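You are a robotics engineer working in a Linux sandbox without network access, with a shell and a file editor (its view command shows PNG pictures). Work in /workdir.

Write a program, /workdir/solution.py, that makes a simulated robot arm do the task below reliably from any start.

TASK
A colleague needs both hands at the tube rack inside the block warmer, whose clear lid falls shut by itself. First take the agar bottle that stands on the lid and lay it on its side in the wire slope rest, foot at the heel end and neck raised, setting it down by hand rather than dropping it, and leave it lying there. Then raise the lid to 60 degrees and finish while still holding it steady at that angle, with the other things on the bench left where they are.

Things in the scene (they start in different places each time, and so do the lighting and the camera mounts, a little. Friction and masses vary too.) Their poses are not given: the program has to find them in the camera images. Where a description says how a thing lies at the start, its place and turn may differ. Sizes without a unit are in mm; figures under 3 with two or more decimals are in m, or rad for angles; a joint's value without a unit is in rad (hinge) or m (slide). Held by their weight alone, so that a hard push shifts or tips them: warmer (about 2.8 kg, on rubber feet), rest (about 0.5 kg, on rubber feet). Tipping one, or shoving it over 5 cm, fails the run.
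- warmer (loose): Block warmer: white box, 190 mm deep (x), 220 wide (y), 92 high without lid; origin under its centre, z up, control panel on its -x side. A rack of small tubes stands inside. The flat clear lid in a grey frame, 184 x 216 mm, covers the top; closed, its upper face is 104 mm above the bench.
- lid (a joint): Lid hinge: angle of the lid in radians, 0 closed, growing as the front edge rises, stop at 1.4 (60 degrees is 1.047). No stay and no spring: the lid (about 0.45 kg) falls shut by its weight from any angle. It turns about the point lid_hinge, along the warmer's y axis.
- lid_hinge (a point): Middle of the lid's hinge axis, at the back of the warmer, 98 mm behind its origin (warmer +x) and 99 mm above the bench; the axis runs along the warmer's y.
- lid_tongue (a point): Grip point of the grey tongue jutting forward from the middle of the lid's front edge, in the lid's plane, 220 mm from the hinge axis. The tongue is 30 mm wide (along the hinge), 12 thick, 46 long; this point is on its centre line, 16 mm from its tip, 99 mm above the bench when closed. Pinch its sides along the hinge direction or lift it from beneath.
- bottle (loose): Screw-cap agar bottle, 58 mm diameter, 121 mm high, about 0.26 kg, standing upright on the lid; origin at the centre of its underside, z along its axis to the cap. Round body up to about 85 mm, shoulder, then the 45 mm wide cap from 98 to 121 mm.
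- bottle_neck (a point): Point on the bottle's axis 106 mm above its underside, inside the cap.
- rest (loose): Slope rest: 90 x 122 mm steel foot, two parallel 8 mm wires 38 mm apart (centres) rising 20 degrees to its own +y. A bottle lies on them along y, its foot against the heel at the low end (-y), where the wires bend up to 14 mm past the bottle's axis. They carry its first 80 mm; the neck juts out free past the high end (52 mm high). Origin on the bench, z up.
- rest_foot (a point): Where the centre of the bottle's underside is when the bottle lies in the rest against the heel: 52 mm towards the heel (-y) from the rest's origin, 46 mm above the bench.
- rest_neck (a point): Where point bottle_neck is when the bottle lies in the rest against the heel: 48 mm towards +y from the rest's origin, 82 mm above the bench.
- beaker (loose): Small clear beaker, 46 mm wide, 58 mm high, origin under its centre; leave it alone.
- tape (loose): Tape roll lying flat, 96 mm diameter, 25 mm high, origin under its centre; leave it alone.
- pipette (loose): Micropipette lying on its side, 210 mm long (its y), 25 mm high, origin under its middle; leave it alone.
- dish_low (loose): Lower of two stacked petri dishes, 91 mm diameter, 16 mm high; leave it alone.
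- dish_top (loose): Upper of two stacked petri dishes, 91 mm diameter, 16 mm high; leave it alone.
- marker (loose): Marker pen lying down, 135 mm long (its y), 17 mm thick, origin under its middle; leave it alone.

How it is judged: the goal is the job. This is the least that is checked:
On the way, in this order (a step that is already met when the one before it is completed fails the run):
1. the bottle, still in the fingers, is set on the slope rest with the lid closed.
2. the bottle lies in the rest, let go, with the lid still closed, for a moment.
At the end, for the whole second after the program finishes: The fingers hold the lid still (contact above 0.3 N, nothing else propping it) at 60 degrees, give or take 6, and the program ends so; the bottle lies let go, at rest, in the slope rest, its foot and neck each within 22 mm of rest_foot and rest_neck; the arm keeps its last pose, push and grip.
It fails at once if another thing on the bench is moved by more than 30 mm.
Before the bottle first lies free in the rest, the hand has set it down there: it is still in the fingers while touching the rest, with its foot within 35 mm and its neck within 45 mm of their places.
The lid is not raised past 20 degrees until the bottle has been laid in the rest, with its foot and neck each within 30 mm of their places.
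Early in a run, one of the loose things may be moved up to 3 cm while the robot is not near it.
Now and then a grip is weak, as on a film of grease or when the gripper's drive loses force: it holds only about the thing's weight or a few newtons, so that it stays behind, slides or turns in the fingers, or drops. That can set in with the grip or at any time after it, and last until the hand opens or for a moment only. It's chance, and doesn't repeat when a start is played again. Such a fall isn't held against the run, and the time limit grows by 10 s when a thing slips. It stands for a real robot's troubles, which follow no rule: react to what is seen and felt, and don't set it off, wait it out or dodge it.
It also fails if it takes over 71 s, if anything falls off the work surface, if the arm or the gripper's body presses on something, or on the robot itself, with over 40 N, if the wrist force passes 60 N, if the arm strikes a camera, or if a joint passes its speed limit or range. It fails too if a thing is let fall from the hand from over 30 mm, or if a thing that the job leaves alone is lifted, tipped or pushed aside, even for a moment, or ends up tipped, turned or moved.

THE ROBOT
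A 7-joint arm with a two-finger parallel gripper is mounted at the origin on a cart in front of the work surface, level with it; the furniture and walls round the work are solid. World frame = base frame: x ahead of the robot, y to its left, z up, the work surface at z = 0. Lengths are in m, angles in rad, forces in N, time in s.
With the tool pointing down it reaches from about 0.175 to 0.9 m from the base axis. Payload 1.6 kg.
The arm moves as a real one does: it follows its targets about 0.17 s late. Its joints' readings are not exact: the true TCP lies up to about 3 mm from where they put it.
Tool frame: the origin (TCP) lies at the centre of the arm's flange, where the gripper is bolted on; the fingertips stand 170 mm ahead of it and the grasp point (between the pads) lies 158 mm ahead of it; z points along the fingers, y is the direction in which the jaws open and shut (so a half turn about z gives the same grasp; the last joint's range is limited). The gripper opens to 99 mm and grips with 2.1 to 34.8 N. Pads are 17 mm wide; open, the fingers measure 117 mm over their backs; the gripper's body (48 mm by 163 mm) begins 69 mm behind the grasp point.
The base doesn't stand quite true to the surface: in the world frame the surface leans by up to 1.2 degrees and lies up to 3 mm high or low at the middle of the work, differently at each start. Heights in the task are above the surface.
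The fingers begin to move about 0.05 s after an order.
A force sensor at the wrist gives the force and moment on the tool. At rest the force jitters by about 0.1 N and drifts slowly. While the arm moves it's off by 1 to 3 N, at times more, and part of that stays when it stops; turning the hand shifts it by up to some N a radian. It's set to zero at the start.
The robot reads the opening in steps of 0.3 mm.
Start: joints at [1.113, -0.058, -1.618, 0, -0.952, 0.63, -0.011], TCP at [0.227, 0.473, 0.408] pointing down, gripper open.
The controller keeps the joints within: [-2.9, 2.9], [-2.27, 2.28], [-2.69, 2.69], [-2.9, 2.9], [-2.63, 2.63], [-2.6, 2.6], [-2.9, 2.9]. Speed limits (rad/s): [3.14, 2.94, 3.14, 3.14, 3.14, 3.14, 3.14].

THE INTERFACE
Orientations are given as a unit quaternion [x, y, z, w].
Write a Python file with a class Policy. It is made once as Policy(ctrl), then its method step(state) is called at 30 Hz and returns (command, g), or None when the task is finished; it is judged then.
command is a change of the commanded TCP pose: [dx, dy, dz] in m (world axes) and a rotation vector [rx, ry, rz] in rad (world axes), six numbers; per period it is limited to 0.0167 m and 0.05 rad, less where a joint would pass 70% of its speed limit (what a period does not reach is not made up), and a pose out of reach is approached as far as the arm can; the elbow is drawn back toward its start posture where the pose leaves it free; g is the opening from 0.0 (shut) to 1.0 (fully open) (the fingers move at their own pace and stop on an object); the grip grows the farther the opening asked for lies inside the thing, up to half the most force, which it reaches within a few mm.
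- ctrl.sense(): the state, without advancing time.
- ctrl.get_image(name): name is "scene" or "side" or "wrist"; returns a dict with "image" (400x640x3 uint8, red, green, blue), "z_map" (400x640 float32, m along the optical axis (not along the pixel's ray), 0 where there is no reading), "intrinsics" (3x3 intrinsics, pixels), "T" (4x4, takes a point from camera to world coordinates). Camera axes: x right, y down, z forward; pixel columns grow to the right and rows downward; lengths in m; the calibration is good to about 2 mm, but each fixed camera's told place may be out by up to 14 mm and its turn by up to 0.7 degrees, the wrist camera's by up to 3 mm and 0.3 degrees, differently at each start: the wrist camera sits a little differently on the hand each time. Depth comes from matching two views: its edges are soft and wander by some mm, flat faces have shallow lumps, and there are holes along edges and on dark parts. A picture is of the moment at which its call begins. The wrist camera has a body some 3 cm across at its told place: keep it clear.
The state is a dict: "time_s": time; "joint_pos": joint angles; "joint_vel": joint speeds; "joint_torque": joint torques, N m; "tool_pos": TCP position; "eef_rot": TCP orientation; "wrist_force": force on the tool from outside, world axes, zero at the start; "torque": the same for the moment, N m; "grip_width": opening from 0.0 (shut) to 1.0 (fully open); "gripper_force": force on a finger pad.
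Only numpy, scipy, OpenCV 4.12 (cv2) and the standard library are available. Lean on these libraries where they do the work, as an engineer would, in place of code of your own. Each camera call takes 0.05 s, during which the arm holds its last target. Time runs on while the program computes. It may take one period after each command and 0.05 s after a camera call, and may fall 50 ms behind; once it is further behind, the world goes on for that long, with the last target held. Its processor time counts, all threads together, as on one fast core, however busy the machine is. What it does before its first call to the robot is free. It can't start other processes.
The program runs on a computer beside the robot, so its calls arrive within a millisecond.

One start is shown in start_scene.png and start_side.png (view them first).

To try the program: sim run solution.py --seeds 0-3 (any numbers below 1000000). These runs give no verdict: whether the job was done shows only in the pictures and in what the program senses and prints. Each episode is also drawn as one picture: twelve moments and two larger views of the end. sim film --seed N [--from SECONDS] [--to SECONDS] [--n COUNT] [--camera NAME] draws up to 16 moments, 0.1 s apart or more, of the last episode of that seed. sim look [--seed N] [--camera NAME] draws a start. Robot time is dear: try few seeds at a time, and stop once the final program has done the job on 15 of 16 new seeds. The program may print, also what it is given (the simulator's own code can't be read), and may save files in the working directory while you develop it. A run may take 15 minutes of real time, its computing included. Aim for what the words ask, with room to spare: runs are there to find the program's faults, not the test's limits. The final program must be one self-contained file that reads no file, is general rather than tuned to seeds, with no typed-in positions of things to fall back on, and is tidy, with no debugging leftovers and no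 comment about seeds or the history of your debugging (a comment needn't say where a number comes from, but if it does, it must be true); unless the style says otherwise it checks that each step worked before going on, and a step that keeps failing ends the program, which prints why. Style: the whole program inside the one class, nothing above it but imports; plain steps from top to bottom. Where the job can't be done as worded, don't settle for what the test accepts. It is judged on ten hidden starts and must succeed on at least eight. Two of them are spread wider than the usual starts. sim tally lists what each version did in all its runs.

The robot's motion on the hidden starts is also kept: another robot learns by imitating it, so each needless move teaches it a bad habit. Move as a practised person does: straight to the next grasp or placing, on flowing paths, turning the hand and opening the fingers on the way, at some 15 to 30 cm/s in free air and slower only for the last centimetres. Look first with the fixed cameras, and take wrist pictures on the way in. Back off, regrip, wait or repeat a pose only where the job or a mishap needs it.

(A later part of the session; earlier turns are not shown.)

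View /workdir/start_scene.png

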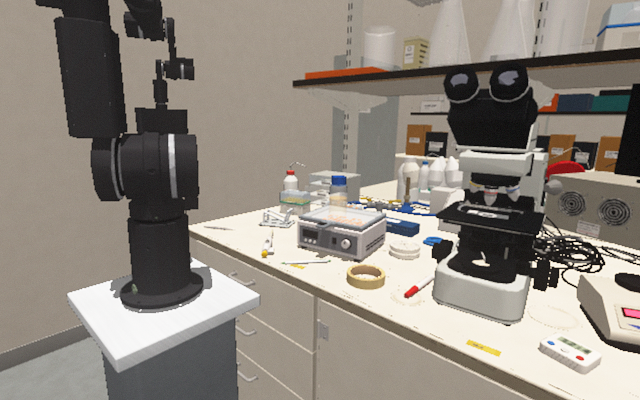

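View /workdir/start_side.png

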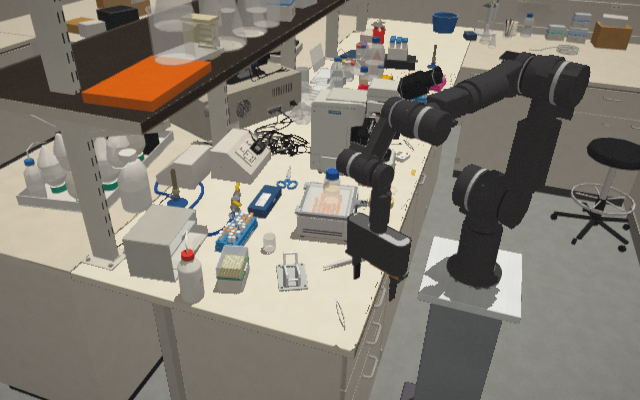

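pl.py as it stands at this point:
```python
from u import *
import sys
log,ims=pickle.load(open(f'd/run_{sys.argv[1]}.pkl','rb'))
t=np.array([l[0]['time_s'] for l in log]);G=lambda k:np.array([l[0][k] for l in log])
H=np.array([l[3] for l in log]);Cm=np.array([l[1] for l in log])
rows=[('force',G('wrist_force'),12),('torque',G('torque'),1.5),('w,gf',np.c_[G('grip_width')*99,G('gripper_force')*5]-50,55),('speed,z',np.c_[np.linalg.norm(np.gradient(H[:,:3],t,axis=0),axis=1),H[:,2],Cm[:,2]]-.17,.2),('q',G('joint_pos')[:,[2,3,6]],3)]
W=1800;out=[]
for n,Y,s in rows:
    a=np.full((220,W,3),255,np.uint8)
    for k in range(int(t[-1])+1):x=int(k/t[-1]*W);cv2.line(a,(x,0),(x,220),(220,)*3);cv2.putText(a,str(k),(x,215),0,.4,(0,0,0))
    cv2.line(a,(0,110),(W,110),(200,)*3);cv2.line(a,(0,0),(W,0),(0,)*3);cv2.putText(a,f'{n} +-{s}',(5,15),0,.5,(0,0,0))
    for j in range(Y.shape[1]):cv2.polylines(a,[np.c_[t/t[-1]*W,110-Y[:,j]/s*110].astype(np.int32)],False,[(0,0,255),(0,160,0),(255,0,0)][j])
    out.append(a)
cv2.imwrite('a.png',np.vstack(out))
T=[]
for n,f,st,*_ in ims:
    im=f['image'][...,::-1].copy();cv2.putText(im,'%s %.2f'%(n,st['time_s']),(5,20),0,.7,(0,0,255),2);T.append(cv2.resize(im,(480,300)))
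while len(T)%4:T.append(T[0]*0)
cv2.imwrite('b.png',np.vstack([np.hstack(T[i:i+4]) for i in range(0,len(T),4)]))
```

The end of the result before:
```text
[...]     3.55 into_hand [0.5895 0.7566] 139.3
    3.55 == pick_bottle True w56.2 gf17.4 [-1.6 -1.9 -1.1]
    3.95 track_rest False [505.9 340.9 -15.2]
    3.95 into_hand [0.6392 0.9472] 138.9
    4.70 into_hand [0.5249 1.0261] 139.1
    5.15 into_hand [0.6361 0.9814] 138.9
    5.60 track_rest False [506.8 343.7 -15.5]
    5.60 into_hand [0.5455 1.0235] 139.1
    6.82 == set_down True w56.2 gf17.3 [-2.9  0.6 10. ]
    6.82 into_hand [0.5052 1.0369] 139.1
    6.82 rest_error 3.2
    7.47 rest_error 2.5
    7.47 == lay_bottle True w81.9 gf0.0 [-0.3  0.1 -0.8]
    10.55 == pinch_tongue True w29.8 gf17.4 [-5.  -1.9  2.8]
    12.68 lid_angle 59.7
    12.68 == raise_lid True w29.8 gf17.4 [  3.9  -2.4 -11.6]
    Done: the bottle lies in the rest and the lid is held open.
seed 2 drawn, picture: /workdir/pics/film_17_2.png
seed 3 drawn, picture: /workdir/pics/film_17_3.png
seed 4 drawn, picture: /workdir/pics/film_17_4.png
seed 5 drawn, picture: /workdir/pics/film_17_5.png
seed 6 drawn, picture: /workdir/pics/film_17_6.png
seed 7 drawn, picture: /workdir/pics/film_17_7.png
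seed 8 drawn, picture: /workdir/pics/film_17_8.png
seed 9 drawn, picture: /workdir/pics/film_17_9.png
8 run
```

```bash
cd /workdir; grep -A45 "id e867" o.txt | grep search_bottle; python3 pl.py e4f4; cp a.png c.png; python3 pl.py e867
```

View /workdir/b.png

View /workdir/c.png

```text
    0.00 search_bottle [ 0.6027 -0.0418  0.0993  0.0049 -0.0188  0.9998]
    2.28 search_bottle [ 0.6005 -0.045   0.1069  0.0119 -0.0119  0.9999]
    2.77 search_bottle [ 0.5997 -0.0454  0.1066  0.0112 -0.0056  0.9999]
    4.25 search_bottle [ 0.5975 -0.0431  0.1302  0.0268 -0.      0.9996]
    5.37 search_bottle [0.5603 0.1225 0.1728 0.1258 0.6422 0.7561]
    5.82 search_bottle [ 0.5837  0.1912  0.1837 -0.1829  0.8193  0.5434]
    6.23 search_bottle [ 0.5957  0.2537  0.1481 -0.4552  0.8101  0.3694]
    7.42 search_bottle [ 0.5978  0.2523  0.0487 -0.4712  0.8093  0.3506]
    8.07 search_bottle None
    8.07 search_bottle [ 0.6624  0.3308  0.0604 -0.984   0.0346  0.1746]
    8.37 search_bottle None
    10.65 search_bottle [ 0.5981  0.2505  0.0481 -0.4833  0.8025  0.3499]
    11.10 search_bottle [ 0.598   0.2505  0.048  -0.4818  0.8028  0.3512]
    12.51 search_bottle [ 0.5995  0.2501  0.0486 -0.4843  0.8017  0.3504]
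    12.99 search_bottle [ 0.5997  0.2503  0.049  -0.4825  0.8038  0.3479]
```

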